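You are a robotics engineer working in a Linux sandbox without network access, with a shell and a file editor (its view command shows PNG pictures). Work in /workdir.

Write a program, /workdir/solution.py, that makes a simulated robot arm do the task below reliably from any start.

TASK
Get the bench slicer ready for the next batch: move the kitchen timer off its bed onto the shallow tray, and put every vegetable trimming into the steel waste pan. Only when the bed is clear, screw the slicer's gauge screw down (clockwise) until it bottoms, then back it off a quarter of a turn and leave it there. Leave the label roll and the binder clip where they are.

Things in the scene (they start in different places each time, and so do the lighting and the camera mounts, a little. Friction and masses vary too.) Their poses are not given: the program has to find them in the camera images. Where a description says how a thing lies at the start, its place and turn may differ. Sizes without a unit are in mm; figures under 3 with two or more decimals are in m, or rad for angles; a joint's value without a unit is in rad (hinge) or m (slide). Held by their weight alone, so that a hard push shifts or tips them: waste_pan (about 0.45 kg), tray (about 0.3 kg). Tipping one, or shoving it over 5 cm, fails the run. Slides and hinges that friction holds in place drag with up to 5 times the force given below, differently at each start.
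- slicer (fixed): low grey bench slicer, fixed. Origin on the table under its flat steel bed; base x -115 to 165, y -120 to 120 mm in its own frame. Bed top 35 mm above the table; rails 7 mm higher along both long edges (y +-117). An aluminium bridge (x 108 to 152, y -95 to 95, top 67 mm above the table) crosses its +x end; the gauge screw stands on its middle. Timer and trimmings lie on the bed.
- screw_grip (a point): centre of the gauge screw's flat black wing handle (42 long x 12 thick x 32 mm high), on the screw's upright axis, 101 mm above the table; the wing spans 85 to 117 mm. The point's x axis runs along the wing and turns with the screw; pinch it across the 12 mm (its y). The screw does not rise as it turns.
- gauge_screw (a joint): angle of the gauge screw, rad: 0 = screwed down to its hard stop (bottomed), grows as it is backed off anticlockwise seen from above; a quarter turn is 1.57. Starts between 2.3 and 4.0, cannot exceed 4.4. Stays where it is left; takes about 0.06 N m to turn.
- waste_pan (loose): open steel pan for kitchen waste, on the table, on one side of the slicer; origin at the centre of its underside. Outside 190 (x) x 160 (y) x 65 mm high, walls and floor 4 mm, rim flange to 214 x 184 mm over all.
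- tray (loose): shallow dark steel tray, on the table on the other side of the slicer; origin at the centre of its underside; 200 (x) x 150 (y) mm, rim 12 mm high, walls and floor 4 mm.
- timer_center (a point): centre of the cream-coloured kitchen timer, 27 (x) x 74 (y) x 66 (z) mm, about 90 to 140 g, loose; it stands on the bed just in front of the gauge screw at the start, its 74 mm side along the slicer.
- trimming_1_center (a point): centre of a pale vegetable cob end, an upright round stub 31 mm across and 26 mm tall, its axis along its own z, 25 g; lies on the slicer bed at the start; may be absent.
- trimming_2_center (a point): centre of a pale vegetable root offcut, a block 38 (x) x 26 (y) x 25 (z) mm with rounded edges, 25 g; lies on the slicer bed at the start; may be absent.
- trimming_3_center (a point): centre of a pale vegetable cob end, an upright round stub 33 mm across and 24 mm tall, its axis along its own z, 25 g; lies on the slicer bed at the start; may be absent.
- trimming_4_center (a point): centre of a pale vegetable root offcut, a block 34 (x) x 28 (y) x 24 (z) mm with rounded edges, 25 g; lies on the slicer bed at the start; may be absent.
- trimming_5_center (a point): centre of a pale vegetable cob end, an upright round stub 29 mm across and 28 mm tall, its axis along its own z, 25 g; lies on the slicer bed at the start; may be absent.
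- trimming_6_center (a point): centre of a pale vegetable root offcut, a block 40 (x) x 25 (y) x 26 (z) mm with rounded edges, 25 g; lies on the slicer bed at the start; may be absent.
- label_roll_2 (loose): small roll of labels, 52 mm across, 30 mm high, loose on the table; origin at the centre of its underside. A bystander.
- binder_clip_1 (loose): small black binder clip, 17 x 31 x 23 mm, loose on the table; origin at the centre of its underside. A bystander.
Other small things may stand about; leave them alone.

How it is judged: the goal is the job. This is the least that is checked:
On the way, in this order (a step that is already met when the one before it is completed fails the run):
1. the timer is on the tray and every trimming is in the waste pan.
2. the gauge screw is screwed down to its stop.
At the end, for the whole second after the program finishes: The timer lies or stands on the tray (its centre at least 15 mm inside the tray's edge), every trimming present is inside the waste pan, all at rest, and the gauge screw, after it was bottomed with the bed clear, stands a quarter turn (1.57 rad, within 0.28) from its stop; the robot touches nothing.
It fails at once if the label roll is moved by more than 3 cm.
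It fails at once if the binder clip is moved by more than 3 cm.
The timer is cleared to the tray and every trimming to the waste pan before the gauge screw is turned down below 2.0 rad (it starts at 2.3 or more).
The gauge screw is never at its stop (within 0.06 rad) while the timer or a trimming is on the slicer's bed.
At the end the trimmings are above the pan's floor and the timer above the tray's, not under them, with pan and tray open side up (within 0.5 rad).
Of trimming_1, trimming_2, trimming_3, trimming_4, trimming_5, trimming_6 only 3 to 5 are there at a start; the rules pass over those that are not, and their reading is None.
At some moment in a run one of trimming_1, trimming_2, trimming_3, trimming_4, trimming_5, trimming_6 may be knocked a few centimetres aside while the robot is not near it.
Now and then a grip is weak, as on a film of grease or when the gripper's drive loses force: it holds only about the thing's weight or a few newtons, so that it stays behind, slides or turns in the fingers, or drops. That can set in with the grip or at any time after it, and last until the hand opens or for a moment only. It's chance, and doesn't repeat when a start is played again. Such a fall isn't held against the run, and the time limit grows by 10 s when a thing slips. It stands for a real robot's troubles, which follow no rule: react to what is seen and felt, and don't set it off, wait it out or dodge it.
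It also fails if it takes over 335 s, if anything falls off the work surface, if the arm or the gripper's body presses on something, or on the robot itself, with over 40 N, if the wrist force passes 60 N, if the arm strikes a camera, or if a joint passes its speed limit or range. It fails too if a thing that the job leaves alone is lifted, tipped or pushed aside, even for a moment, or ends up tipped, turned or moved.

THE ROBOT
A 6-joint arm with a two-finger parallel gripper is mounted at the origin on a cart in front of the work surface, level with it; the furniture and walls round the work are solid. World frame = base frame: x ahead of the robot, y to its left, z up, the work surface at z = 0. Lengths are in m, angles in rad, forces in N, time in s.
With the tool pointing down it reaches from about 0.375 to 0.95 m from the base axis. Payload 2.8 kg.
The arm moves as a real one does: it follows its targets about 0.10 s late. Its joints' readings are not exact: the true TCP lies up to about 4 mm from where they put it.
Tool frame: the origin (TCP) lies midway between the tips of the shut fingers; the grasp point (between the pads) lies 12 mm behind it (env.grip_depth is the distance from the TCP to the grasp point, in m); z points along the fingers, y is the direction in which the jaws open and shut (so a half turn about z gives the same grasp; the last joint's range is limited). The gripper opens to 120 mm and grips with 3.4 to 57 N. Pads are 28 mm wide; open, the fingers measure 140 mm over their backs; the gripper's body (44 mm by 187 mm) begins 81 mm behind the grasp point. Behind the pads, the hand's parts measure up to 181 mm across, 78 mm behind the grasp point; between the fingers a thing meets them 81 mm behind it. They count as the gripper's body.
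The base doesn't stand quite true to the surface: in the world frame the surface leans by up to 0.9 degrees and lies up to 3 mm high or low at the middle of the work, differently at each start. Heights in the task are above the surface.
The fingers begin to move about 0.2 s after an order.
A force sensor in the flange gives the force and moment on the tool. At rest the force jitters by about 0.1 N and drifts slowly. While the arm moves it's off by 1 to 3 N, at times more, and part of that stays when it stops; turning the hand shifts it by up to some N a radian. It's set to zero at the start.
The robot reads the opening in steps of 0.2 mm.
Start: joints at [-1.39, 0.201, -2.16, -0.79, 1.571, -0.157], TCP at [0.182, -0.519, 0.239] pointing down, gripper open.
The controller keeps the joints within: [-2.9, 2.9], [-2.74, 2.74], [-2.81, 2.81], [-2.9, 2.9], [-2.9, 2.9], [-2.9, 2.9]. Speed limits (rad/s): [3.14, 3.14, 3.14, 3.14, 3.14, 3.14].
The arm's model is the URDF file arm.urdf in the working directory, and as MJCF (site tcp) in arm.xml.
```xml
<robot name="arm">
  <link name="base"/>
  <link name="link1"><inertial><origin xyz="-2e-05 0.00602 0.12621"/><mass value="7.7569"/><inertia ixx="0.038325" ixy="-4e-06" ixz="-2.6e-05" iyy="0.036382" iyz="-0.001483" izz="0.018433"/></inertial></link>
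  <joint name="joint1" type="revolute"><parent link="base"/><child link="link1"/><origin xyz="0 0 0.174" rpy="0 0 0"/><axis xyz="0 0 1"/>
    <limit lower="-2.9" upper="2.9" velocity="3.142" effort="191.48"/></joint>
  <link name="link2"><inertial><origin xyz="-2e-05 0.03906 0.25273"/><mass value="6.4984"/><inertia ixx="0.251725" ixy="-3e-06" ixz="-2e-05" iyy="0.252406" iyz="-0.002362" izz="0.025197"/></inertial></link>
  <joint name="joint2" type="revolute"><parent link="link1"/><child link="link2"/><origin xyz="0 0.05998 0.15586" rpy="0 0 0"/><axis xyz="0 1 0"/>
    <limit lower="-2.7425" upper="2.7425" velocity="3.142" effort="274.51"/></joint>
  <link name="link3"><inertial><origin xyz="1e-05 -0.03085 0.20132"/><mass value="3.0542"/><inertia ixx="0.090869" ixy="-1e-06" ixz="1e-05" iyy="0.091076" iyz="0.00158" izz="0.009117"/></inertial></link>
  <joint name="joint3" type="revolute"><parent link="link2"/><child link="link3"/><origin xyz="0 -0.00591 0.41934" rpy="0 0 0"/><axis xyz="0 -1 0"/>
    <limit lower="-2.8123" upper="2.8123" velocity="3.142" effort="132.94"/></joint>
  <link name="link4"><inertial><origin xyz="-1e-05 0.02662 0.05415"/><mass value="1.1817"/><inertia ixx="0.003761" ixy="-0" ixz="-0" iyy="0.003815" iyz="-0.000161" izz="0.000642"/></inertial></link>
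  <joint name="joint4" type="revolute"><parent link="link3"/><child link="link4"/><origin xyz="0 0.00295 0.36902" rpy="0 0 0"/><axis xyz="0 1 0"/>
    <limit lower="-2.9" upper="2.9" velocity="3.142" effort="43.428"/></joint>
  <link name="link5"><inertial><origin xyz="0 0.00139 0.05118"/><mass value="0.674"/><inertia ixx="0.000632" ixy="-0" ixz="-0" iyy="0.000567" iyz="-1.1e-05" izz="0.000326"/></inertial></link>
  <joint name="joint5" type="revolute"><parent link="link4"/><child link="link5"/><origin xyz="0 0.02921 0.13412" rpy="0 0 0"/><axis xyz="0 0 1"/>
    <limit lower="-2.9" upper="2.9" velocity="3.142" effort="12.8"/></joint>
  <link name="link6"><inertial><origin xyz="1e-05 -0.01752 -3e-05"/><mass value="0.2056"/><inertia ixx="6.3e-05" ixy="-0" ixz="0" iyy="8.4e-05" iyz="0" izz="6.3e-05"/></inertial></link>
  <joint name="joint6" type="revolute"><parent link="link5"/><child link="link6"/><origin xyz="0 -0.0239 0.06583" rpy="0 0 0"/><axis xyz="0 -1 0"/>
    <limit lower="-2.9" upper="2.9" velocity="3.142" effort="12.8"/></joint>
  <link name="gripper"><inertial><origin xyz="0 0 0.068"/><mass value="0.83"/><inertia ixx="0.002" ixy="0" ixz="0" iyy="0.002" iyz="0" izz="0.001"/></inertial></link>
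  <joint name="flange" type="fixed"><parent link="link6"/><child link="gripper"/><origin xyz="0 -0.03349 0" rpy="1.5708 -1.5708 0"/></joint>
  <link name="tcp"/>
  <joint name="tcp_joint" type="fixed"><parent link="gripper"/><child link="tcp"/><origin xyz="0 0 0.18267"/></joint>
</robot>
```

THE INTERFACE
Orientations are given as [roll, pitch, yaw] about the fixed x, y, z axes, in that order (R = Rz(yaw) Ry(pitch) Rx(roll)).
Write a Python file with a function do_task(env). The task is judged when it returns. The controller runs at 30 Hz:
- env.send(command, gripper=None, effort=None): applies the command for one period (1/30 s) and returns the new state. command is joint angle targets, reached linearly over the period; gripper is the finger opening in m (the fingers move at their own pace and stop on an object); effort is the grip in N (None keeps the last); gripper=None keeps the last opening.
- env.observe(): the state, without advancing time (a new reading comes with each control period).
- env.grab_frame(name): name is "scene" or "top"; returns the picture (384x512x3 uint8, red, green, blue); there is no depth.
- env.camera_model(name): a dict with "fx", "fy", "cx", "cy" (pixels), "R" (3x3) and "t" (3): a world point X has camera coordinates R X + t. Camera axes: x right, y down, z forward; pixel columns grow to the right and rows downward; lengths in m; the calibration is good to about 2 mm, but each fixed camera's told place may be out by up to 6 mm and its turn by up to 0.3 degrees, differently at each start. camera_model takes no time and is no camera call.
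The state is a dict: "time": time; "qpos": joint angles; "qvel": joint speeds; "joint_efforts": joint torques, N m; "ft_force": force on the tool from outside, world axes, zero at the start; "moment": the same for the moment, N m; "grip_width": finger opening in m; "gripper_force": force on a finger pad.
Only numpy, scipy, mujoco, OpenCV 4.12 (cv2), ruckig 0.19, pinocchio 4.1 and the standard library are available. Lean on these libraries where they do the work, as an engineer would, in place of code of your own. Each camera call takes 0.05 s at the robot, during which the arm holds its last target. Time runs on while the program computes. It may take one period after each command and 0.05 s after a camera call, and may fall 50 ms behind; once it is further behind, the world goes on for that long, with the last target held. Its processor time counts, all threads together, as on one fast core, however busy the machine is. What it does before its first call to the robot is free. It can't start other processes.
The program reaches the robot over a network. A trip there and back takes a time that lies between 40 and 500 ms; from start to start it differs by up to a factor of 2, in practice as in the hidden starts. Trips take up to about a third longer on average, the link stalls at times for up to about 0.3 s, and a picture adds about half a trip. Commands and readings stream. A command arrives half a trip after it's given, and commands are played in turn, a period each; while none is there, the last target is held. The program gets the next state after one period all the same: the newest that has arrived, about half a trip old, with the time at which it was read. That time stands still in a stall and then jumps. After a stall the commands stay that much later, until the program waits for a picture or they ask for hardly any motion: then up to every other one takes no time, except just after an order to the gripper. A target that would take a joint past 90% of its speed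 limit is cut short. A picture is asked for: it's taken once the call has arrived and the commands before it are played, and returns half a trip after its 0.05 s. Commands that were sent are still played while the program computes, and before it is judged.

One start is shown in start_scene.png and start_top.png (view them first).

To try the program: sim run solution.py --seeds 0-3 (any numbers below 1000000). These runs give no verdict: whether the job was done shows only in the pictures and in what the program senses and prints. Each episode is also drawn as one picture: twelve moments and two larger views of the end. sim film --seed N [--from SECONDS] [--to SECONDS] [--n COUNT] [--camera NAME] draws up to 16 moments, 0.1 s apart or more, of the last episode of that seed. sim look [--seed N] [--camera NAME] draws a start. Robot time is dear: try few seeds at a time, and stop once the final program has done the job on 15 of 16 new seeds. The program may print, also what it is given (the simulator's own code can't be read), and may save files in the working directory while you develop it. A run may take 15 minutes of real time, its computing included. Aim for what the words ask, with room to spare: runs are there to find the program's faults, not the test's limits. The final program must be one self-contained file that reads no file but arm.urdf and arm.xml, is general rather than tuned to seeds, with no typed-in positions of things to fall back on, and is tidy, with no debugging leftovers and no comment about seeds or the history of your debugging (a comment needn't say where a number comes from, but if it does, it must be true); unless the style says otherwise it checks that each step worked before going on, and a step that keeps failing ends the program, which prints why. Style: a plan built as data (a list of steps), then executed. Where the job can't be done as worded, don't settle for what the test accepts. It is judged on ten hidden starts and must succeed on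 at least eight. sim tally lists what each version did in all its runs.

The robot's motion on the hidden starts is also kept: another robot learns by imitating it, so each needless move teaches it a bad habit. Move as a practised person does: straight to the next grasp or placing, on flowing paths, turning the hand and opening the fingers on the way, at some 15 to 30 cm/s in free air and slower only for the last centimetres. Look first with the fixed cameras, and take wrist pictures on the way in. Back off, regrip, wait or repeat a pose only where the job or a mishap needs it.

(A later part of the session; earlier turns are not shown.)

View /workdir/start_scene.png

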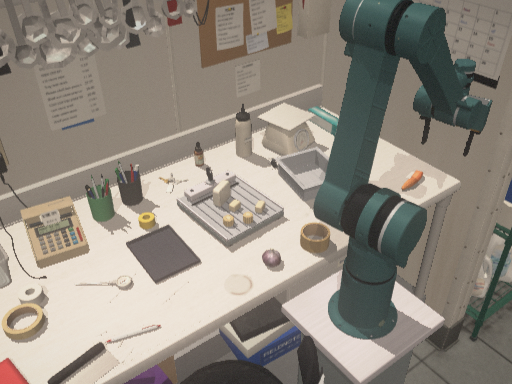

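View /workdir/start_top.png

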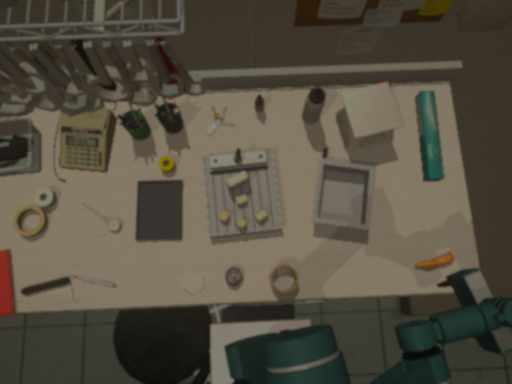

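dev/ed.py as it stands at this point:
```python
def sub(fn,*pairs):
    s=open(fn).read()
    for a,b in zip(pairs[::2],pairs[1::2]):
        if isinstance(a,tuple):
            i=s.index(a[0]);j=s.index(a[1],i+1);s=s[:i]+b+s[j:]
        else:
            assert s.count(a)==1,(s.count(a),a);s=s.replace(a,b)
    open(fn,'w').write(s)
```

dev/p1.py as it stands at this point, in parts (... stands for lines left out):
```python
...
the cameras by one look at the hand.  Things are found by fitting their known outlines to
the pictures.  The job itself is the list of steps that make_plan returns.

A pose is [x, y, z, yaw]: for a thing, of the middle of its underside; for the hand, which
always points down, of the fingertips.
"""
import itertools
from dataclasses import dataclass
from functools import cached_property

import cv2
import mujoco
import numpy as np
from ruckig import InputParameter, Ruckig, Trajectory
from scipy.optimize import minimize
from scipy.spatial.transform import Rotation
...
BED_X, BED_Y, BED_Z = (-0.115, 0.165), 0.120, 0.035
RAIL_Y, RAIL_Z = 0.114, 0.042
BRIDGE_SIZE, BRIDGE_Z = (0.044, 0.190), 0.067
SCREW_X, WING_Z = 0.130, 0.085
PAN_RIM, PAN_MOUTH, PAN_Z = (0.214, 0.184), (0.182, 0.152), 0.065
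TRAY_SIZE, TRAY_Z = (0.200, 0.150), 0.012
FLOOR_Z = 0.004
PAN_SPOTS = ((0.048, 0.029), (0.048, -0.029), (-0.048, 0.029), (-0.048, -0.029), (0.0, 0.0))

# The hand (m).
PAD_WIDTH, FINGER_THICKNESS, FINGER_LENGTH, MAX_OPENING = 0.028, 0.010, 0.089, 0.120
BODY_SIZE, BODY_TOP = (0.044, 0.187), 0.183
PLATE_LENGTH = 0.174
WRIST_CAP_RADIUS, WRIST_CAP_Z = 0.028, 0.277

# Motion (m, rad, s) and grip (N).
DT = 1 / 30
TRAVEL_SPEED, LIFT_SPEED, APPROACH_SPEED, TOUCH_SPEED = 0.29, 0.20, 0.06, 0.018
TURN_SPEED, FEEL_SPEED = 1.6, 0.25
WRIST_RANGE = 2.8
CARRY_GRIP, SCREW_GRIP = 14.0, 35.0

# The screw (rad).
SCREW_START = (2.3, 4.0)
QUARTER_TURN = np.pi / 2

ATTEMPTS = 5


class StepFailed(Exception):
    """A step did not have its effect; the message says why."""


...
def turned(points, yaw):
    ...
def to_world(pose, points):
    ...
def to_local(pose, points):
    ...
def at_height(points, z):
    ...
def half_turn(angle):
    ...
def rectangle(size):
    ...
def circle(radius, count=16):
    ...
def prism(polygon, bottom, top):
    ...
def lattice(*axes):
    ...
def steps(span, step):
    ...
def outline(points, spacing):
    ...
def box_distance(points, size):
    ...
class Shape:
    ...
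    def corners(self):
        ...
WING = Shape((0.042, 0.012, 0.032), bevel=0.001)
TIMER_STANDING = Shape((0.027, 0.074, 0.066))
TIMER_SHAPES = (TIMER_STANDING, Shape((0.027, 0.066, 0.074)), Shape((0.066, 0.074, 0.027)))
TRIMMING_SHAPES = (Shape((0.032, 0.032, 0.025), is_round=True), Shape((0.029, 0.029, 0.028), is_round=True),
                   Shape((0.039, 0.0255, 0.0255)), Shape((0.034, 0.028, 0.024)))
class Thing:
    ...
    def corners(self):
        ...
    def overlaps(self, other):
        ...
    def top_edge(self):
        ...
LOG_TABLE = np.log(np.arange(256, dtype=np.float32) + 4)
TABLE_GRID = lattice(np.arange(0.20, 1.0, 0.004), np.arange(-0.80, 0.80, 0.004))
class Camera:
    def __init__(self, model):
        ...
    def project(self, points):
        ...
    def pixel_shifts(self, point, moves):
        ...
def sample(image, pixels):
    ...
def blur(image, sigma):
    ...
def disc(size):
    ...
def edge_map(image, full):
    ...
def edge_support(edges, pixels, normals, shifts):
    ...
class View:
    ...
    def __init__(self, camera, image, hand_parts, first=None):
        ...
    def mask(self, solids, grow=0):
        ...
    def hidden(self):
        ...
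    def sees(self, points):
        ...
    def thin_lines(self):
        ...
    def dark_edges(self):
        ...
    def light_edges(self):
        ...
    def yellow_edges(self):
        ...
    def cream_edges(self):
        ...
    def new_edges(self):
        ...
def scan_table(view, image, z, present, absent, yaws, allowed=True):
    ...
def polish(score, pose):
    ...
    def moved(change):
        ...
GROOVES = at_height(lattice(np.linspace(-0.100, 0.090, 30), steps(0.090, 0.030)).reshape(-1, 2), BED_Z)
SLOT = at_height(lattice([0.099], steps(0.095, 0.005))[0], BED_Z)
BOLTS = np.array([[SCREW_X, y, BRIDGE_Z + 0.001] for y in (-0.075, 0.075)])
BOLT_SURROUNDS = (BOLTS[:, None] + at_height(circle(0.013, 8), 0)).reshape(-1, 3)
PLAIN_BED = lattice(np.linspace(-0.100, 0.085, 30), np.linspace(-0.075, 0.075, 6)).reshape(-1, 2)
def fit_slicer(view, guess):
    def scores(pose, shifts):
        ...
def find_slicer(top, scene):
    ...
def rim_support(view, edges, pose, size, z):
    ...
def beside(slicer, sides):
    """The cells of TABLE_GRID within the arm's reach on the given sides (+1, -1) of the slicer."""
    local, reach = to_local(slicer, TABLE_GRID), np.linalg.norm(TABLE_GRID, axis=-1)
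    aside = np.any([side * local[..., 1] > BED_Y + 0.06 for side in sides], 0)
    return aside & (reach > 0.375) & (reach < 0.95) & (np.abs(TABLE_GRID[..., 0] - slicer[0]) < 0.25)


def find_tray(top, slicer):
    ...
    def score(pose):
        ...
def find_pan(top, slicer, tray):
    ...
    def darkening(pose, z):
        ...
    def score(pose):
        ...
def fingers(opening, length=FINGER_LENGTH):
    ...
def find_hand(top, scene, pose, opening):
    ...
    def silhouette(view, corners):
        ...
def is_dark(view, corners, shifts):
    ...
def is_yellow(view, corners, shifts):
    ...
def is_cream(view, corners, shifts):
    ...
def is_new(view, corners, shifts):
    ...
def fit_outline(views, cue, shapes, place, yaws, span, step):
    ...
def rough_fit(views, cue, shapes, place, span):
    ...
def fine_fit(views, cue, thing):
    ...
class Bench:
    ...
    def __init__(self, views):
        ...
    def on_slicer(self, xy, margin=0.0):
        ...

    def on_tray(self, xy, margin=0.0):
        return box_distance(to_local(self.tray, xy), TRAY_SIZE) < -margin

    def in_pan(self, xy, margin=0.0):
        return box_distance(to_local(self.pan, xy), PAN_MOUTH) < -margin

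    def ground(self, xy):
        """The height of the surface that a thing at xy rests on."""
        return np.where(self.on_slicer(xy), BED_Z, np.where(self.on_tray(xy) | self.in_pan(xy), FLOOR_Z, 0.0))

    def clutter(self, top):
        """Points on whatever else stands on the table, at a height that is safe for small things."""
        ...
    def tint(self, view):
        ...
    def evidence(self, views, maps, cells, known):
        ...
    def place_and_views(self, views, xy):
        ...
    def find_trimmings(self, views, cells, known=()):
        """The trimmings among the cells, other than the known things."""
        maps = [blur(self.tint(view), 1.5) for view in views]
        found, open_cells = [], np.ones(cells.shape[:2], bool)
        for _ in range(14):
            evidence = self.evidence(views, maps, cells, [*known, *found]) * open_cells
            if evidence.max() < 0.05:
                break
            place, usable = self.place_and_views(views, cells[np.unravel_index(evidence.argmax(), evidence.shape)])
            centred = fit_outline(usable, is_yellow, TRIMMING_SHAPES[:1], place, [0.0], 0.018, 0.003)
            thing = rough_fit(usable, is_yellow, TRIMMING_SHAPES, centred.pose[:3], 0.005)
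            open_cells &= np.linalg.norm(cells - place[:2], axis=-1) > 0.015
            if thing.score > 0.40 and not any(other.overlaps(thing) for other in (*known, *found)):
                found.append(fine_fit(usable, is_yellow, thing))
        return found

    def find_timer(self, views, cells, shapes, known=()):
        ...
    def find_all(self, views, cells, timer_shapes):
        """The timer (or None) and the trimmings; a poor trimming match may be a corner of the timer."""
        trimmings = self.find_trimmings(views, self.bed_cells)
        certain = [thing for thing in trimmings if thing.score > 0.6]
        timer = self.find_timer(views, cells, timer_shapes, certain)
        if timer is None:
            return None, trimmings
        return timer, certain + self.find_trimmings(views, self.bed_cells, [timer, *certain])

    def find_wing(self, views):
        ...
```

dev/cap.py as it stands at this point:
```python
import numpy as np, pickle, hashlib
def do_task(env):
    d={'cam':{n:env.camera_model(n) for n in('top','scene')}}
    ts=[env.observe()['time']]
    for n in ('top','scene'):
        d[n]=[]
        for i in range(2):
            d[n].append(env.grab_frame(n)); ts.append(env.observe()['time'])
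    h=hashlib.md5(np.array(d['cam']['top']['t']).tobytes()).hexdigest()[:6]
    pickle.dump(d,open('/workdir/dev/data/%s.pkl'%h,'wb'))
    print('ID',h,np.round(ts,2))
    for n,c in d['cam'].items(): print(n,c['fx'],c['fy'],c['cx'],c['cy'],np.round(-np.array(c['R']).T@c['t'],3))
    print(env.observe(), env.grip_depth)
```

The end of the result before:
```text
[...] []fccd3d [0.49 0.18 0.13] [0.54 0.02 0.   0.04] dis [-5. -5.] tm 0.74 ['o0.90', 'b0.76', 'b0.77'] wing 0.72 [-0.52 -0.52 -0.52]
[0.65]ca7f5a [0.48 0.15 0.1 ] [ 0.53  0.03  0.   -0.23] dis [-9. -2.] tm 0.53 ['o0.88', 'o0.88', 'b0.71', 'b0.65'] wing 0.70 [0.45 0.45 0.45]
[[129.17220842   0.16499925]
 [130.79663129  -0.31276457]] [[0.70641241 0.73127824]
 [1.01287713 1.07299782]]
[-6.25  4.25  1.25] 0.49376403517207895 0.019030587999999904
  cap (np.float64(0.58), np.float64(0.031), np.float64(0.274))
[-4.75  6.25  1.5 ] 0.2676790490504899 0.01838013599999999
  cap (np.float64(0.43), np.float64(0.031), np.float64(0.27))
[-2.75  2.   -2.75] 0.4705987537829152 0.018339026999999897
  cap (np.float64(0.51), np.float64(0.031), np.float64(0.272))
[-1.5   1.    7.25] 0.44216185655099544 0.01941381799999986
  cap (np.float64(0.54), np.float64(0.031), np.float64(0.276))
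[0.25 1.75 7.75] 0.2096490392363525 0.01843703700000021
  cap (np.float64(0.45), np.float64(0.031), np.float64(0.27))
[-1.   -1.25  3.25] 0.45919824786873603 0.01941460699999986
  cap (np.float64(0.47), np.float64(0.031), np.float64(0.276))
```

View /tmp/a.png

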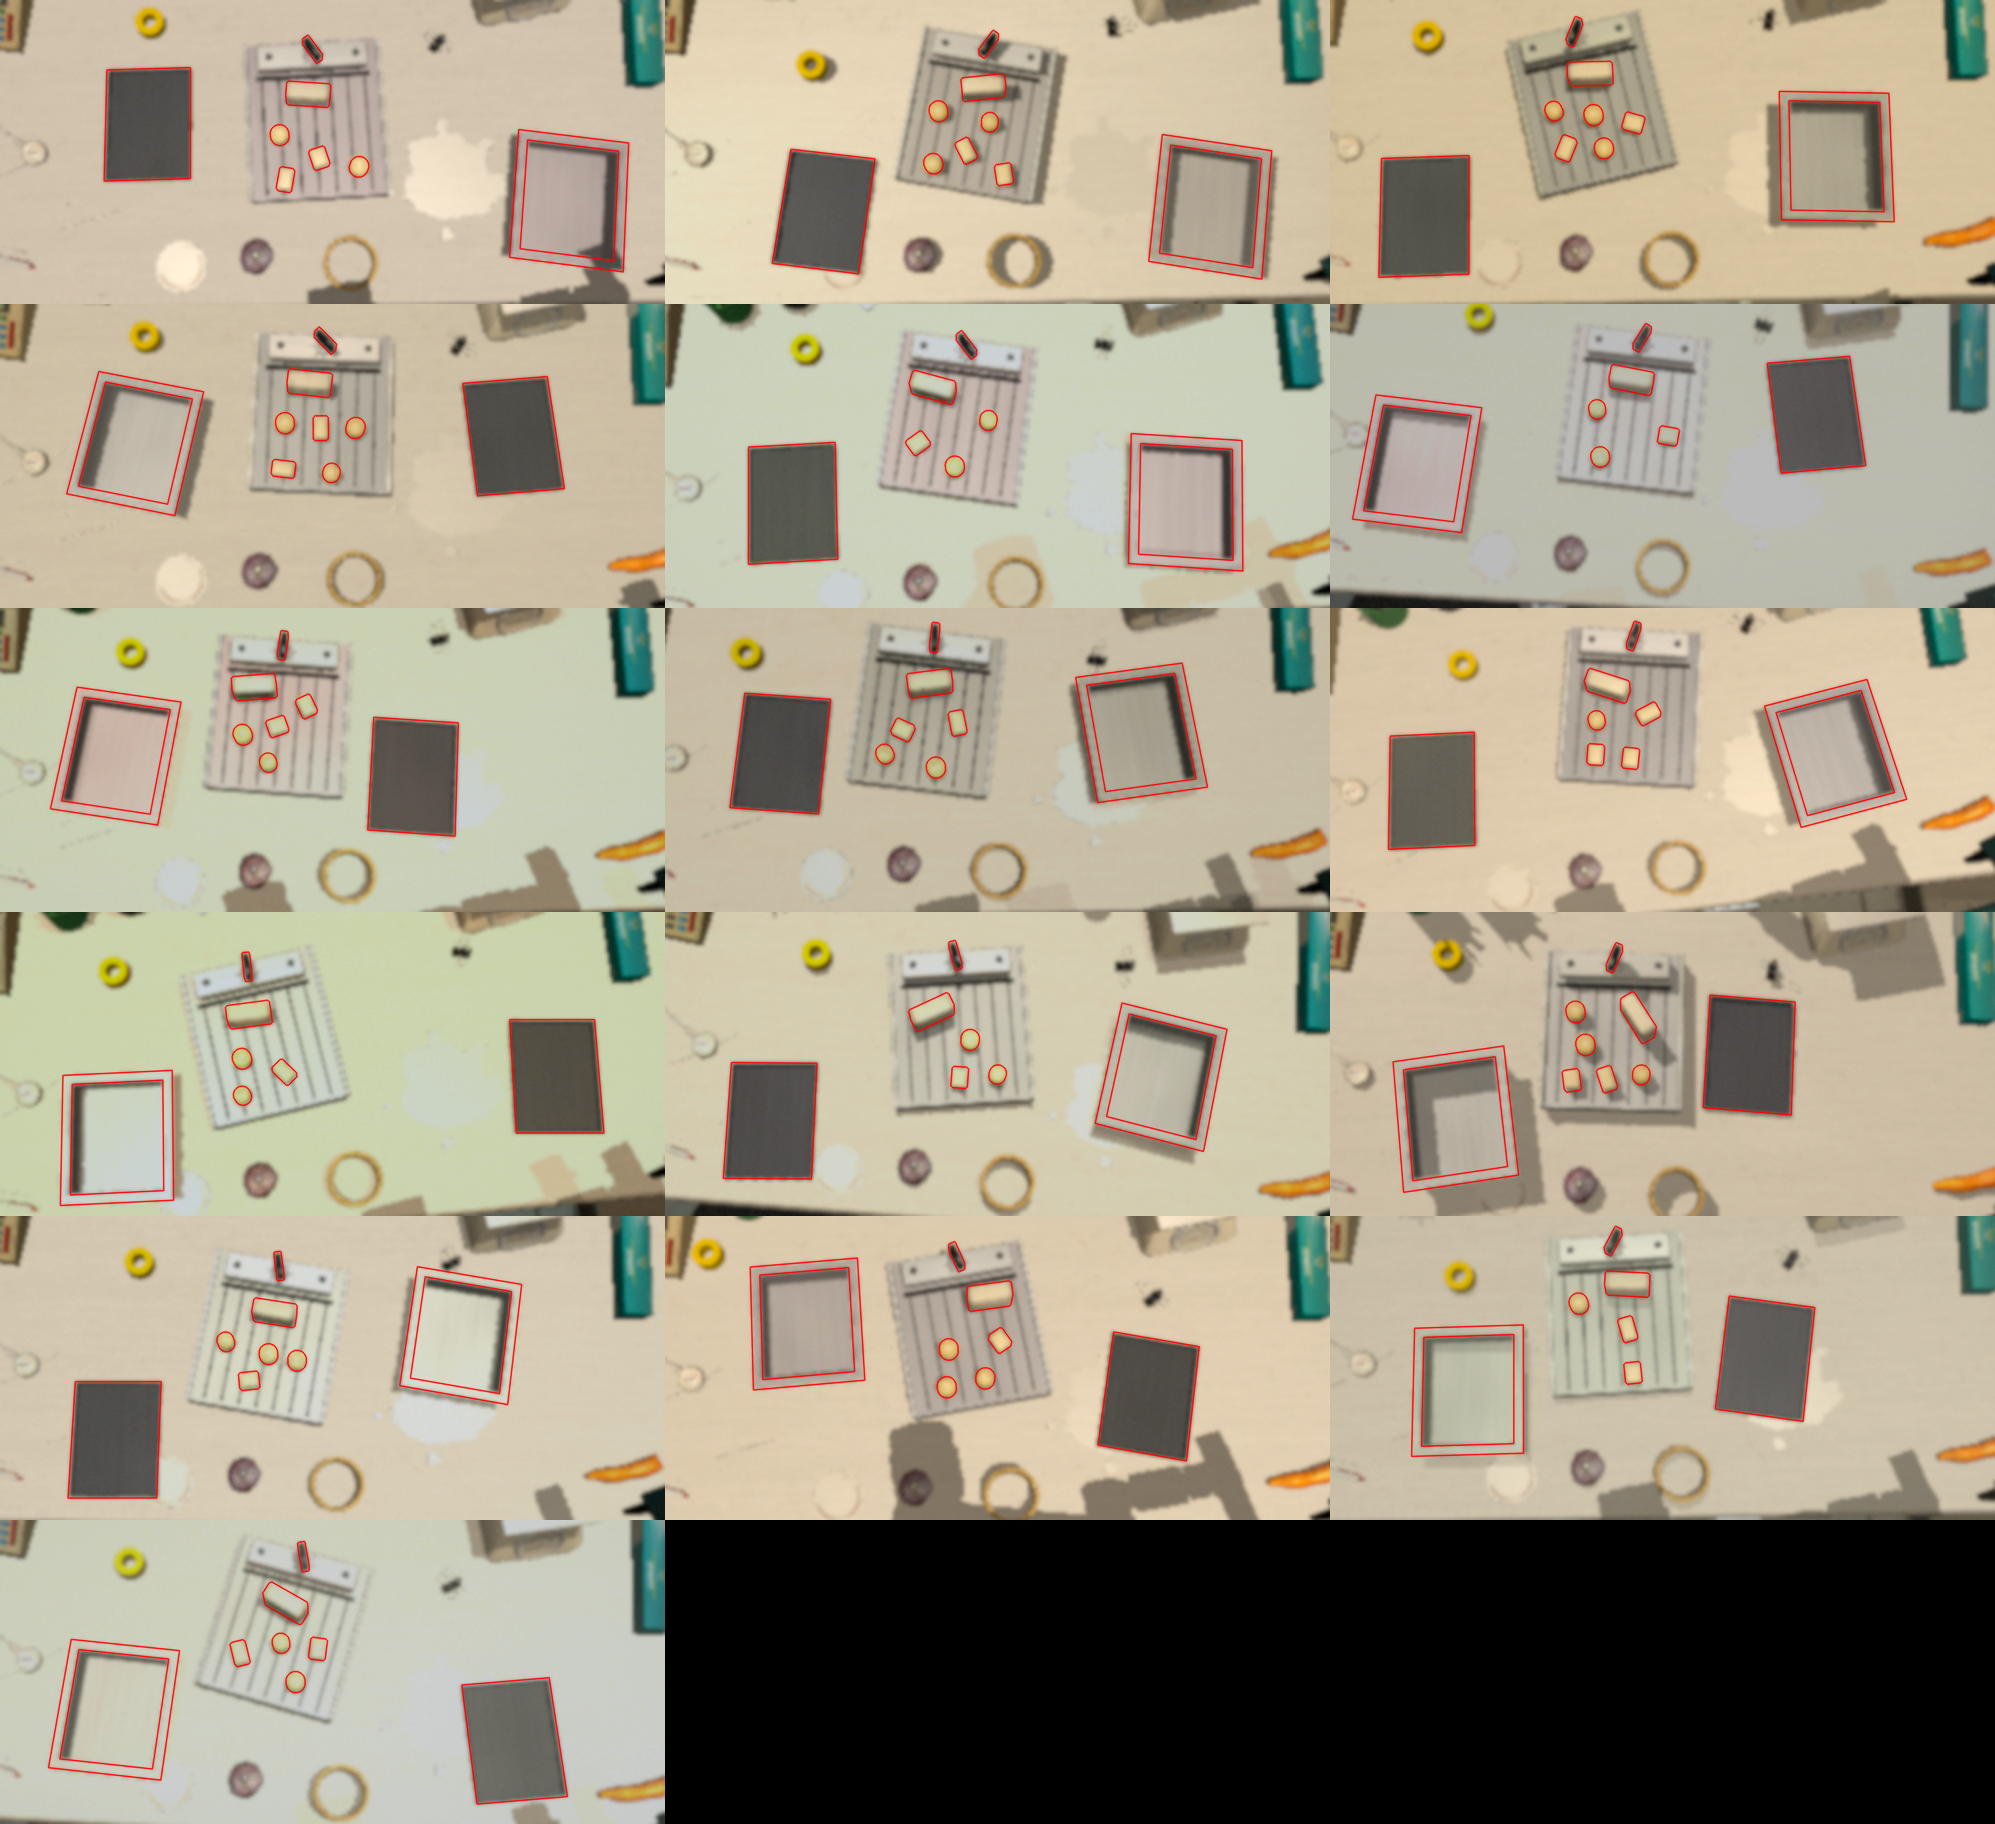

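```bash
cd /workdir/dev; cat > p2.py <<'E'


# ---------------------------------------------------------------------------- choosing grasps and paths

def wrist_angle(pose):
    """The last joint's angle for a pose of the hand."""
    return np.arctan2(pose[1], pose[0]) - np.arcsin(SHOULDER_OFFSET / np.hypot(*pose[:2])) - pose[3]


def clearance(pose, opening, obstacles):
    """The sideways room between the hand at a pose and the obstacle points that reach up to it."""
    local = to_local(pose, obstacles)
    parts = (((PAD_WIDTH, opening + 2 * FINGER_THICKNESS), -0.004), (BODY_SIZE, FINGER_LENGTH - 0.006))
    return min(box_distance(local[local[:, 2] > bottom], size).min(initial=1.0) for size, bottom in parts)


@dataclass
class Grasp:
    thing: Thing
    pose: np.ndarray
    width: float
    opening: float
    room: float
    cost: float


def best_grasp(thing, obstacles, hand):
    """The grasp with enough room round the fingers that needs the least turning of the hand."""
    length, breadth, height = thing.shape.size
    obstacles = obstacles[np.linalg.norm(obstacles[:, :2] - thing.pose[:2], axis=1) < 0.12]
    if thing.shape.is_round:
        ways = [(hand[3] + turn, breadth) for turn in steps(1.5, 0.25)]
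    else:
        ways = [(thing.pose[3], breadth), (thing.pose[3] + np.pi / 2, length)]
    grasps = []
    for (yaw, width), gap, rise in itertools.product(ways, (0.014, 0.009, 0.005), (0.0, 0.005)):
        turn = half_turn(yaw - hand[3])
        pose = np.r_[thing.pose[:3] + [0, 0, max(0.007, height - 0.029) + rise], hand[3] + turn]
        if abs(wrist_angle(pose)) > 2.0:
            pose[3] += np.pi * np.sign(wrist_angle(pose))
        opening = width + 2 * gap
        room = min(clearance(pose, opening, obstacles), gap, 0.012)
        cost = -room + 0.4 * rise + 0.0012 * abs(pose[3] - hand[3]) + 0.01 * np.linalg.norm((pose - hand)[:2])
        grasps.append(Grasp(thing, pose, width, opening, room, cost))
    return min(grasps, key=lambda grasp: grasp.cost)


def profile(distance, speed, acceleration=0.9, start_speed=0.0, end_speed=0.0):
    """The distance covered after each period of a jerk-limited move."""
    if distance < 1e-5:
        return np.array([max(distance, 0.0)])
    limits, trajectory = InputParameter(1), Trajectory(1)
    limits.current_position, limits.current_velocity = [0.0], [start_speed]
    limits.target_position, limits.target_velocity = [distance], [end_speed]
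    limits.max_velocity, limits.max_acceleration, limits.max_jerk = [speed], [acceleration], [7 * acceleration]
    Ruckig(1).calculate(limits, trajectory)
    times = np.linspace(0, trajectory.duration, int(np.ceil(trajectory.duration / DT)) + 1)[1:]
    return np.array([trajectory.at_time(t)[0][0] for t in times])


def descent(drop, creep, creep_speed):
    """A profile whose last `creep` metres are slow."""
    if drop < creep + 0.008:
        return profile(drop, creep_speed)
    return np.r_[profile(drop - creep, LIFT_SPEED, end_speed=creep_speed),
                 drop - creep + profile(creep, creep_speed, start_speed=creep_speed)]


def arc(start, goal, obstacles, footprint, hang=0.0, creep=0.0, creep_speed=APPROACH_SPEED):
    """Poses, a period apart, that rise, cross and come down in one flow, clear of the obstacles.

    `footprint` is the size of the fingers with their load, and `hang` how far the load reaches
    below the tips.  Also returns the index at which the hand has risen clear of its start.
    """
    shares = np.linspace(0, 1, 41)
    line = start + shares[:, None] * (goal - start)
    near = np.all((obstacles[:, :2] > line[:, :2].min(0) - 0.1) & (obstacles[:, :2] < line[:, :2].max(0) + 0.1), 1)
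    obstacles = obstacles[near]
    floor = np.array([obstacles[box_distance(to_local(pose, obstacles), footprint) < 0.02, 2].max(initial=0.06)
                      for pose in line]) + hang + 0.012
    apex = max(floor.max() + 0.015, start[2], goal[2])

    length = max(np.linalg.norm((goal - start)[:2]), abs(goal[3] - start[3]) * TRAVEL_SPEED / SWING_SPEED, 1e-4)
    across = profile(length, TRAVEL_SPEED) / length
    up = profile(apex - start[2], LIFT_SPEED)
    drop = apex - goal[2]
    down = descent(drop, creep, creep_speed) if creep else profile(drop, min(LIFT_SPEED, drop / (len(across) * DT)))

    moving = np.flatnonzero(np.minimum(across, 1 - across) * length > 0.002)
    needed = np.interp(across[moving], shares, floor)
    cross_at = (np.searchsorted(up, needed - start[2]) - moving).max(initial=0)
    sink_at = (cross_at + moving + 1 - np.searchsorted(down, apex - needed)).max(initial=max(0, len(up) - 4))
    sink_at = max(sink_at, cross_at + len(across) - len(down))
    ticks = np.arange(max(len(up), sink_at + len(down)))

    def played(samples, first):
        return np.r_[0, samples][np.clip(ticks - first + 1, 0, len(samples))]

    poses = start + played(across, cross_at)[:, None] * (goal - start)
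    poses[:, 2] = start[2] + played(up, 0) - played(down, sink_at)
    return poses, int(np.searchsorted(up, floor[0] - start[2]))


# ---------------------------------------------------------------------------- the arm

class Arm:
    """Streams poses of the hand, in the cameras' frame, and keeps the recent readings."""

    def __init__(self, env):
        self.env = env
        self.model = mujoco.MjModel.from_xml_path("arm.xml")
        self.data = mujoco.MjData(self.model)
        self.offset = np.zeros(3)
        self.state = env.observe()
        self.history = deque([self.state] * 12, maxlen=12)
        self.joints = np.array(self.state["qpos"])
        self.pose = self.measured_pose()
        self.opening, self.effort = MAX_OPENING, CARRY_GRIP

    def kinematics(self, joints):
        self.data.qpos[:] = joints
        mujoco.mj_kinematics(self.model, self.data)
        mujoco.mj_comPos(self.model, self.data)
        site = self.data.site("tcp")
        return site.xpos + self.offset, site.xmat.reshape(3, 3)

    def measured_pose(self):
        joints = self.state["qpos"]
        return np.r_[self.kinematics(joints)[0], joints[0] - joints[5]]

    @property
    def width(self):
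        return self.state["grip_width"]

    def record(self, state):
        if state["time"] > self.state["time"]:
            self.history.append(state)
        self.state = state

    def send(self, pose):
        wanted, jacobian = Rotation.from_euler("xyz", [np.pi, 0, pose[3]]).as_matrix(), np.zeros((6, 6))
        for _ in range(3):
            position, rotation = self.kinematics(self.joints)
            mujoco.mj_jacSite(self.model, self.data, jacobian[:3], jacobian[3:], self.model.site("tcp").id)
            error = np.r_[pose[:3] - position, Rotation.from_matrix(wanted @ rotation.T).as_rotvec()]
            self.joints = np.clip(self.joints + np.linalg.solve(jacobian, error), *(0.99 * self.model.jnt_range.T))
        self.pose = np.array(pose)
        self.record(self.env.send(self.joints, gripper=self.opening, effort=self.effort))

    def mean(self, key, first=-4, last=None):
        return np.mean([state[key] for state in list(self.history)[first:last]], 0)

    def bump(self):
        """How much the upward force on the hand has grown in the last moments."""
        return self.state["ft_force"][2] - self.mean("ft_force", 0, 5)[2]

    def brake(self, poses):
        """Come to rest along the poses that were to follow."""
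        path = np.vstack([self.pose, poses])
        for tick in np.cumsum(np.linspace(1, 0, 8)[1:]):
            self.send([np.interp(tick, np.arange(len(path)), axis) for axis in path.T])

    def glide(self, goal, speed=LIFT_SPEED):
        start = self.pose
        length = max(np.linalg.norm((goal - start)[:3]), abs(goal[3] - start[3]) * speed / SWING_SPEED, 1e-4)
        for done in profile(length, speed):
            self.send(start + (goal - start) * done / length)

    def hold_until(self, done, limit):
        for _ in range(round(limit / DT)):
            self.send(self.pose)
            if done():
                return True
        return False

    def close(self, effort):
        """Shut the fingers and return the opening at which they come to rest."""
        before = self.width
        self.opening, self.effort = 0.0, effort
        self.hold_until(lambda: self.width < before - 0.002
                        and abs(self.width - self.history[-3]["grip_width"]) < 0.0003, 2.0)
        return self.width

    def open(self, opening, enough):
        """Open the fingers, and return as soon as they are `enough` apart."""
        self.opening = opening
        if not self.hold_until(lambda: self.width >= enough, 2.0):
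            raise StepFailed("the fingers do not open")


# ---------------------------------------------------------------------------- the job

def wing_lag(width):
    """The angle between wing and pads at which the wing holds the fingers `width` apart."""
    lags = np.linspace(0, 1.25, 26)
    length, thickness = WING.size[:2]
    widths = np.where(lags < 0.6, thickness / np.cos(lags) + PAD_WIDTH * np.tan(lags),
                      length * np.sin(lags) + thickness * np.cos(lags))
    return np.interp(width, widths, lags)


class Job:
    """What is known about the bench, and the actions that the plan's steps call."""

    def __init__(self, env):
        self.env, self.arm = env, Arm(env)
        self.home = self.arm.pose
        self.cameras = self.first_views = self.views = self.bench = self.wing = self.timer = None
        self.trimmings = []         # those still to be moved, as last seen
        self.binned = []            # those in the pan
        self.total = 0
        self.mishap = None          # where the hand was when it last lost track of a thing
        self.screw_angle = self.stop_yaw = None
        self.wing_held = False
        self.free_force = self.free_torque = None

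    # -- looking

    def look(self):
        images = [self.env.grab_frame(name) for name in CAMERAS]
        self.arm.record(self.env.observe())
        parts = [*fingers(self.arm.width), prism(rectangle(BODY_SIZE), FINGER_LENGTH, BODY_TOP)]
        parts = [to_world(self.arm.pose, part) for part in parts]
        self.views = [View(camera, image, parts, first)
                      for camera, image, first in zip(self.cameras, images, self.first_views)]
        return self.views

    def survey(self):
        self.cameras = [Camera(self.env.camera_model(name)) for name in CAMERAS]
        self.first_views = [None] * len(CAMERAS)
        views = self.first_views = self.look()
        self.bench = Bench(views)
        self.timer, self.trimmings = self.bench.find_all(views, self.bench.bed_cells, [TIMER_STANDING])
        self.total = len(self.trimmings)
        self.wing = self.bench.find_wing(views)
        if self.timer is None or not self.trimmings:
            raise StepFailed("the timer and the trimmings are not to be seen on the bed")

    def take_stock(self):
        """Update the things' places from new pictures; true if all are accounted for."""
        bench, views = self.bench, self.look()
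        if not self.timer_is_on_tray():
            self.timer, _ = bench.find_all(views, bench.cells_round(self.mishap, 0.24), TIMER_SHAPES)
            if self.timer is None:
                return False
        self.trimmings = bench.find_trimmings(views, bench.bed_cells, [self.timer])
        missing = self.total - len(self.binned) - len(self.trimmings)
        if missing > 0:
            others = bench.find_trimmings(views, bench.cells_round(bench.slicer, 0.65), [self.timer, *self.trimmings])
            in_pan = [thing for thing in others if bench.in_pan(thing.pose[:2])]
            if len(in_pan) > len(self.binned):
                missing -= len(in_pan) - len(self.binned)
                self.binned = in_pan
            strays = sorted((thing for thing in others if thing not in in_pan), key=lambda thing: -thing.score)
            self.trimmings += strays[:max(missing, 0)]
        self.total = max(self.total, len(self.binned) + len(self.trimmings))
        return len(self.binned) + len(self.trimmings) == self.total

    def recover(self):
        """After a mishap, find everything again, moving the arm out of the picture only if need be."""
        if self.mishap is None:
            return
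        arm = self.arm
        if arm.pose[2] < LOOK_HEIGHT:
            arm.glide(np.r_[arm.pose[:2], LOOK_HEIGHT, arm.pose[3]])
        swing = -0.6 if self.mishap[1] > 0.15 or -0.15 < self.mishap[1] < 0 else 0.75
        aside = np.r_[turned(self.mishap[:2], swing), 0.18, arm.pose[3] + swing]
        for vantage in (None, aside, self.home):
            if vantage is not None:
                self.reach(vantage, arm.opening)
            if self.take_stock():
                self.mishap = None
                return
        raise StepFailed("the timer is lost" if self.timer is None else "a trimming is lost")

    def fail(self, reason):
        self.mishap = self.arm.measured_pose()
        raise StepFailed(reason)

    def timer_is_on_tray(self):
        return self.timer is not None and self.bench.on_tray(self.timer.corners()[:, :2]).all()

    def obstacles(self, but=None):
        things = [self.wing, self.timer, *self.trimmings, *self.binned]
        return np.vstack([self.bench.top_edges] + [thing.top_edge() for thing in things if thing not in (but, None)])

    # -- moving things

    def choose_grasp(self, things):
        grasp = min((best_grasp(thing, self.obstacles(but=thing), self.arm.pose) for thing in things),
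                    key=lambda grasp: grasp.cost)
        if not REACH[0] < np.hypot(*grasp.pose[:2]) < REACH[1]:
            self.fail("a thing lies out of reach")
        return grasp

    def reach(self, goal, opening, creep=0.0, creep_speed=APPROACH_SPEED):
        """Move the empty hand to a pose, setting the fingers on the way."""
        arm = self.arm
        footprint = (PAD_WIDTH, max(opening, arm.opening) + 2 * FINGER_THICKNESS)
        poses, clear_at = arc(arm.pose, goal, self.obstacles(), footprint, 0.0, creep, creep_speed)
        entering = np.flatnonzero(poses[:, 2] >= min(goal[2] + 0.045, poses[:, 2].max()))[-1]
        for i, pose in enumerate(poses):
            if i == min(clear_at, entering):
                arm.opening = opening
                if (entering - i) * DT < FINGER_DELAY + abs(opening - arm.width) / FINGER_SPEED:
                    arm.hold_until(lambda: abs(opening - arm.width) < 0.012, 2.0)
            arm.send(pose)
            if arm.bump() > BUMP_FORCE:
                arm.send(arm.measured_pose())
                arm.glide(arm.pose + [0, 0, 0.03, 0])
                self.fail("the fingers met something on the way down")

    def pick(self, grasp):
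        self.reach(grasp.pose, grasp.opening, 0.022, APPROACH_SPEED if grasp.room > 0.004 else TOUCH_SPEED)
        width = self.arm.close(CARRY_GRIP)
        if not THINNEST < width < grasp.width + 0.014:
            self.arm.open(grasp.opening, min(width + 0.004, grasp.opening - 0.002))
            self.fail(f"the fingers closed to {1000 * width:.0f} mm, not {1000 * grasp.width:.0f}")

    def carry(self, grasp, goal, creep, creep_speed):
        """Carry the held thing to a pose, or until it touches down, and let go; returns it as placed."""
        arm, thing = self.arm, grasp.thing
        hang = grasp.pose[2] - thing.pose[2]
        load = np.ptp(to_local(grasp.pose, thing.corners()), axis=0)
        footprint = (max(load[0], PAD_WIDTH), load[1] + 2 * FINGER_THICKNESS)
        poses, _ = arc(arm.pose, goal, self.obstacles(but=thing), footprint, hang, creep, creep_speed)
        for i, pose in enumerate(poses):
            arm.send(pose)
            arrived = np.linalg.norm((pose - goal)[:2]) < 0.01
            if arm.width < THINNEST:
                arm.brake(poses[i + 1:])
                self.fail("the thing slipped out of the fingers")
            if arrived and arm.bump() > (TOUCH_FORCE if pose[2] < goal[2] + creep else BUMP_FORCE):
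                arm.send(np.r_[pose[:2], arm.measured_pose()[2], pose[3]])
                break
        if arm.width < THINNEST:
            self.fail("the thing slipped out of the fingers")
        arm.opening = arm.width + 0.014
        arm.send(arm.pose)
        return Thing(thing.shape, np.r_[goal[:2], FLOOR_Z, thing.pose[3] + goal[3] - grasp.pose[3]])

    def check_release(self):
        """Look at the bed while the fingers open."""
        if not self.take_stock():
            self.mishap = self.bench.slicer
        self.arm.open(self.arm.opening, self.arm.opening - 0.008)

    def within_wrist_range(self, pose):
        angle = wrist_angle(pose)
        return pose + [0, 0, 0, angle - np.clip(angle, -WRIST_RANGE, WRIST_RANGE)]

    def register_hand(self):
        """Stop above the timer for the one look that ties the arm to the cameras."""
        grasp = self.choose_grasp([self.timer])
        above = np.r_[grasp.pose[:2], LOOK_HEIGHT, grasp.pose[3]]
        if np.linalg.norm(self.arm.pose - above) > 0.001:
            self.reach(above, grasp.opening)
        offset, score = find_hand(*self.look(), self.arm.measured_pose(), self.arm.width)
        if score < 0.15:
            raise StepFailed("the hand is not to be seen")
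        self.arm.offset = self.arm.offset + offset
        self.arm.pose[:3] += offset

    def move_timer(self):
        self.recover()
        if self.timer_is_on_tray():
            return
        grasp = self.choose_grasp([self.timer])
        self.pick(grasp)
        lowest = FLOOR_Z + grasp.pose[2] - self.timer.pose[2] - HEIGHT_DOUBT
        goal = self.within_wrist_range(np.r_[self.bench.tray[:2], lowest, grasp.pose[3]])
        self.timer = self.carry(grasp, goal, 2 * HEIGHT_DOUBT, TOUCH_SPEED)
        self.check_release()

    def pan_spot(self, grasp):
        """Where to let go of a trimming: just above a free part of the pan's floor."""
        walls = self.bench.top_edges[self.bench.in_pan(self.bench.top_edges[:, :2], -0.005)]
        others = np.vstack([np.zeros((0, 3))] + [thing.top_edge() for thing in self.binned])
        height = FLOOR_Z + grasp.pose[2] - grasp.thing.pose[2] + 0.007
        options = []
        for spot, turn in itertools.product(PAN_SPOTS, steps(1.2, 0.4)):
            pose = self.within_wrist_range(np.r_[to_world(self.bench.pan, spot), height, grasp.pose[3] + turn])
            to_walls = clearance(pose, grasp.width + 0.014, walls)
            to_others = clearance(pose, grasp.width + 0.006, others)
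            if to_others < 0.005:
                pose[2] += 0.025
            cost = -2 * min(to_walls, 0.013) - min(to_others, 0.012) + 0.002 * abs(turn) + 0.01 * (spot == (0, 0))
            options.append((cost + 0.005 * np.linalg.norm((pose - grasp.pose)[:2]), pose))
        return min(options, key=lambda option: option[0])[1]

    def bin_trimming(self, number):
        self.recover()
        if len(self.binned) >= number:
            return
        grasp = self.choose_grasp(self.trimmings)
        goal = self.pan_spot(grasp)
        self.pick(grasp)
        self.binned.append(self.carry(grasp, goal, 0.010, APPROACH_SPEED))
        self.check_release()

    def confirm_clear(self):
        """By the last pictures, nothing is left about and the timer is on the tray."""
        self.move_timer()
        while len(self.binned) < self.total:
            self.bin_trimming(len(self.binned) + 1)
        self.timer = self.bench.find_timer(self.views, self.bench.cells_round(self.bench.tray, 0.06), TIMER_SHAPES)
        if not self.timer_is_on_tray():
            self.mishap = self.bench.tray
            raise StepFailed("the timer is not to be seen on the tray")

    # -- the screw

    def read_screw(self):
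        """At the stop the wing lies along the slicer, and the starting range is under a half turn."""
        self.wing = self.bench.find_wing(self.views)
        self.stop_yaw = self.bench.slicer[3]
        middle = np.mean(SCREW_START)
        self.screw_angle = middle + half_turn(self.wing.pose[3] - self.stop_yaw - middle)

    def grip_wing(self, target):
        """Pinch the wing the way round that lets the wrist turn it furthest towards the target angle."""
        arm = self.arm
        at_wing = np.linalg.norm(arm.pose[:3] - self.bench.screw) < 0.02
        place = arm.pose[:3] if at_wing else self.bench.screw + [0, 0, 0.006]
        nearest = arm.pose[3] + half_turn(self.stop_yaw + self.screw_angle - arm.pose[3])
        options = [np.r_[place, nearest + turn] for turn in (0, -np.pi, np.pi)]
        pose = min((pose for pose in options if abs(wrist_angle(pose)) <= WRIST_RANGE),
                   key=lambda pose: max(abs(wrist_angle(pose) + self.screw_angle - target), WRIST_RANGE))
        if at_wing:
            arm.open(WING_OPENING, 0.040)
            arm.glide(pose)
        else:
            self.reach(pose, WING_OPENING - 0.02, 0.025)
        self.free_force, self.free_torque = arm.mean("ft_force"), arm.mean("moment")[2]
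        self.stop_yaw = pose[3] - self.screw_angle
        width = arm.close(SCREW_GRIP)
        if abs(width - WING.size[1]) > 0.003:
            self.look_at_wing()
            raise StepFailed(f"the fingers closed to {1000 * width:.0f} mm on the wing")
        self.wing_held = True

    def twist(self, angle):
        """Turn the held wing for one period, giving way to sideways force; returns the torque felt."""
        arm = self.arm
        push = (arm.state["ft_force"] - self.free_force)[:2]
        excess = np.clip(np.linalg.norm(push) - 4.0, 0, 20)
        give = 0.0003 * DT * excess * push / max(np.linalg.norm(push), 1.0)
        arm.send(np.r_[arm.pose[:2] + give, arm.pose[2], self.stop_yaw + angle])
        self.screw_angle = angle
        return arm.state["moment"][2] - self.free_torque

    def check_wing(self, speed):
        """A wing that stays behind prises the fingers apart: stop, and work out where it is."""
        arm = self.arm
        if arm.width < WING.size[1] + 0.004:
            return
        for share in np.r_[np.linspace(0.75, 0, 4), np.zeros(10)]:
            self.twist(self.screw_angle + share * speed * DT)
        self.screw_angle -= np.sign(speed) * wing_lag(arm.width)
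        self.wing_held = arm.width < WING.size[1] + 0.002
        raise StepFailed("the wing turned in the fingers")

    def stroke(self, target, end_speed=0.0):
        """Turn the screw to an angle; returns the torque that it takes."""
        start, torques = self.screw_angle, []
        direction = np.sign(target - start)
        for done in profile(abs(target - start), TURN_SPEED, 4.0, end_speed=end_speed):
            speed = (start + direction * done - self.screw_angle) / DT
            torques.append(self.twist(start + direction * done))
            self.check_wing(speed)
        return abs(np.median(torques[len(torques) // 2:]))

    def lowest_angle(self):
        """How far down the wrist can turn the screw in the present grip."""
        return self.screw_angle + wrist_angle(self.arm.pose) - WRIST_RANGE

    def bottom_screw(self):
        """Turn briskly to just short of the stop, regripping if the wrist runs out, then feel for it."""
        arm = self.arm
        if not self.wing_held:
            self.grip_wing(-STOP_DOUBT)
        if self.lowest_angle() > -STOP_DOUBT:
            self.stroke(min(max(self.lowest_angle(), 1.0), self.screw_angle))
            self.wing_held = False
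            self.grip_wing(-STOP_DOUBT)
        drag = MAX_DRAG
        if self.screw_angle > 0.6:
            drag = self.stroke(STOP_DOUBT, end_speed=FEEL_SPEED)
        while self.screw_angle > self.lowest_angle():
            if self.twist(self.screw_angle - FEEL_SPEED * DT) > drag + STOP_TORQUE:
                self.stop_yaw = arm.measured_pose()[3] + wing_lag(arm.width)
                self.screw_angle = arm.pose[3] - self.stop_yaw
                return
            self.check_wing(-FEEL_SPEED)
        self.wing_held = False
        raise StepFailed("no stop was felt")

    def look_at_wing(self):
        """Let go of the wing, lift the hand clear of it and correct the screw's angle by sight."""
        arm = self.arm
        self.wing_held = False
        arm.open(max(arm.width + 0.02, WING_OPENING - 0.02), arm.width + 0.006)
        arm.glide(np.r_[arm.pose[:2], LOOK_HEIGHT + 0.04, arm.pose[3]])
        self.wing = self.bench.find_wing(self.look())
        self.screw_angle += half_turn(self.wing.pose[3] - self.stop_yaw - self.screw_angle)

    def back_off(self):
        if not self.wing_held:
            self.grip_wing(QUARTER_TURN)
        self.stroke(QUARTER_TURN)
        self.look_at_wing()
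        if abs(self.screw_angle - QUARTER_TURN) > 0.18:
            raise StepFailed(f"the screw stands at {self.screw_angle:.2f} rad")


@dataclass
class Step:
    name: str
    action: Callable
    arguments: tuple = ()


def make_plan(trimmings):
    return [
        Step("bring the hand over the timer", Job.register_hand),
        Step("move the timer to the tray", Job.move_timer),
        *(Step(f"put trimming {n} in the waste pan", Job.bin_trimming, (n,)) for n in range(1, trimmings + 1)),
        Step("confirm that the bed is clear", Job.confirm_clear),
        Step("read the screw's angle", Job.read_screw),
        Step("screw the gauge down to its stop", Job.bottom_screw),
        Step("back the gauge off a quarter turn", Job.back_off),
    ]


def execute(job, plan):
    """Carry out the steps in order; false if one of them keeps failing."""
    for step in plan:
        for _ in range(ATTEMPTS):
            try:
                step.action(job, *step.arguments)
                break
            except StepFailed as failure:
                print(f"{step.name}: {failure}")
        else:
            print(f"Stopped: could not {step.name} in {ATTEMPTS} attempts.")
            return False
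    return True


def do_task(env):
    job = Job(env)
    if execute(job, [Step("survey the bench", Job.survey)]) and execute(job, make_plan(job.total)):
        print(f"Done: timer on the tray, {job.total} trimmings in the pan, screw at {job.screw_angle:.2f} rad.")
E
cat p1.py p2.py > ../solution.py; rm p1.py p2.py; sed -i '/import p1/d' th.py
python3 - <<'E'
from ed import sub
sub('../solution.py',"from dataclasses","from collections import deque\nfrom collections.abc import Callable\nfrom dataclasses",
"0.028, 0.277","0.029, 0.274",("# Motion (m","ATTEMPTS ="),'''# Motion (m, rad, s).
DT = 1 / 30
REACH, SHOULDER_OFFSET, WRIST_RANGE = (0.36, 0.95), 0.08623, 2.8
TRAVEL_SPEED, LIFT_SPEED, APPROACH_SPEED, TOUCH_SPEED = 0.29, 0.20, 0.06, 0.02
SWING_SPEED, TURN_SPEED, FEEL_SPEED = 1.9, 1.4, 0.25
FINGER_DELAY, FINGER_SPEED = 0.2, 0.10
LOOK_HEIGHT, HEIGHT_DOUBT = 0.135, 0.011

# Grip and touch (N, m).
CARRY_GRIP, SCREW_GRIP = 14.0, 35.0
TOUCH_FORCE, BUMP_FORCE = 3.5, 8.0
THINNEST = 0.018            # fingers closer together than this hold neither timer nor trimming

# The screw (rad, N m, m).
SCREW_START, QUARTER_TURN, STOP_DOUBT = (2.3, 4.0), np.pi / 2, 0.12
MAX_DRAG, STOP_TORQUE = 0.30, 0.22
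WING_OPENING = 0.064        # wide enough to turn the hand round the wing

CAMERAS = ("top", "scene")
''',"thing.score > 0.40","thing.score > 0.45","thing.score > 0.6]","thing.score > 0.56]",
"    def ground(",'''    @staticmethod
    def cells_round(pose, span):
        rows, columns = np.abs(TABLE_GRID[:, 0, 0] - pose[0]) < span, np.abs(TABLE_GRID[0, :, 1] - pose[1]) < span
        return TABLE_GRID[rows][:, columns]

    def ground(''',"(reach > 0.375) & (reach < 0.95)","(reach > REACH[0]) & (reach < REACH[1])",
'''        if arm.width < THINNEST:
            self.fail("the thing slipped out of the fingers")
        arm.opening''','''        arm.opening''')
E
cat > wrap.txt <<'E'

# ---- development recorder
import pickle, hashlib, traceback
_do=do_task
class Rec:
    def __init__(s,env): s.e=env; s.log=[]; s.shots=[]; s.grip_depth=env.grip_depth; s.hook=None
    def observe(s): return s.e.observe()
    def camera_model(s,n): return s.e.camera_model(n)
    def grab_frame(s,n):
        im=s.e.grab_frame(n); a=JOB[0].arm; s.shots.append((n,im,a.pose.copy(),s.e.observe())); return im
    def send(s,c,gripper=None,effort=None):
        if HOOK: gripper,effort=HOOK[0](JOB[0],gripper,effort)
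        st=s.e.send(c,gripper=gripper,effort=effort); s.log.append((JOB[0].arm.pose.copy(),gripper,st,PH[-1])); return st
JOB=[];HOOK=[];PH=[''];EV=[]
def _wrap(n):
    f=getattr(Job,n)
    def g(self,*a,**k):
        if n=='__init__': JOB[:]=[self]
        PH.append(n)
        try: r=f(self,*a,**k)
        finally: PH.pop()
        A=self.arm;t='%.1f'%A.state['time']
        if n=='register_hand': print(t,'n',self.total,'offset',(A.offset*1e3).round(1))
        if n=='pick': EV.append('%s w%.0f/%.0f r%.0f'%(t,A.width*1e3,a[0].width*1e3,a[0].room*1e3))
        if n=='carry': EV.append('dz%.0f;'%((A.pose[2]-a[1][2])*1e3))
        if n=='read_screw': print(' '.join(EV)); print(t,'screw %.2f'%self.screw_angle,end=' ')
        if n=='bottom_screw': print(t,'stop %.3f'%half_turn(self.stop_yaw-self.bench.slicer[3]),'give',((A.pose[:2]-self.bench.screw[:2])*1e3).round(1))
        return r
    setattr(Job,n,g)
for n in('__init__','register_hand','pick','carry','read_screw','bottom_screw','back_off','recover'): _wrap(n)
def do_task(env):
    r=Rec(env);EV.clear()
    try: _do(r)
    except Exception: print(traceback.format_exc()[-600:]); print(' '.join(EV))
    finally:
        cam={n:env.camera_model(n) for n in CAMERAS};h=hashlib.md5(np.array(cam['top']['t']).tobytes()).hexdigest()[:6];print('ID',h)
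        pickle.dump({'cam':cam,'top':[r.shots[0][1]],'scene':[r.shots[1][1]],'shots':r.shots,'log':r.log},open('/workdir/dev/data/%s.pkl'%h,'wb'))
E
cd ..; cat solution.py dev/wrap.txt > dev/rec.py; sim run dev/rec.py --seeds 0-1
```

```text
seed 0: ran (57.1 s, 1.12 s of it while the program computed)
  peaks (forces smoothed over 0.04 s; joint_speed as a share of its limit): {'wrist_N': 51.73, 'joint_speed': 0.64}
  printed:
    4.6 n 5 offset [-2.8  4.8  3. ]
    6.5 w27/27 r12 dz6; 13.5 w31/32 r12 dz-0; 19.3 w33/32 r12 dz-0; 25.4 w29/29 r12 dz-0; 32.1 w25/26 r12 dz-0; 38.1 w26/26 r12 dz-0;
    40.9 screw 3.93 52.1 stop -0.001 give [-3.  2.]
    Done: timer on the tray, 5 trimmings in the pan, screw at 1.66 rad.
    ID 526f57
seed 1: ran (58.85 s, 1.19 s of it while the program computed)
  peaks (forces smoothed over 0.04 s; joint_speed as a share of its limit): {'wrist_N': 56.34, 'joint_speed': 0.64}
  printed:
    4.6 n 5 offset [-8.  12.2  7.3]
    put trimming 1 in the waste pan: the fingers closed to 63 mm, not 39
    put trimming 1 in the waste pan: the fingers closed to 63 mm, not 39
    put trimming 2 in the waste pan: the fingers closed to 62 mm, not 39
    put trimming 4 in the waste pan: the fingers closed to 62 mm, not 39
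    put trimming 4 in the waste pan: the fingers closed to 62 mm, not 39
    put trimming 4 in the waste pan: the fingers closed to 63 mm, not 39
    put trimming 4 in the waste pan: the fingers closed to 62 mm, not 39
    put trimming 4 in the waste pan: the fingers closed to 63 mm, not 39
    Stopped: could not put trimming 4 in the waste pan in 5 attempts.
    ID 9c66df
seed 0 drawn, picture: /workdir/pics/film_20_0.png
seed 1 drawn, picture: /workdir/pics/film_20_1.png
2 run
```

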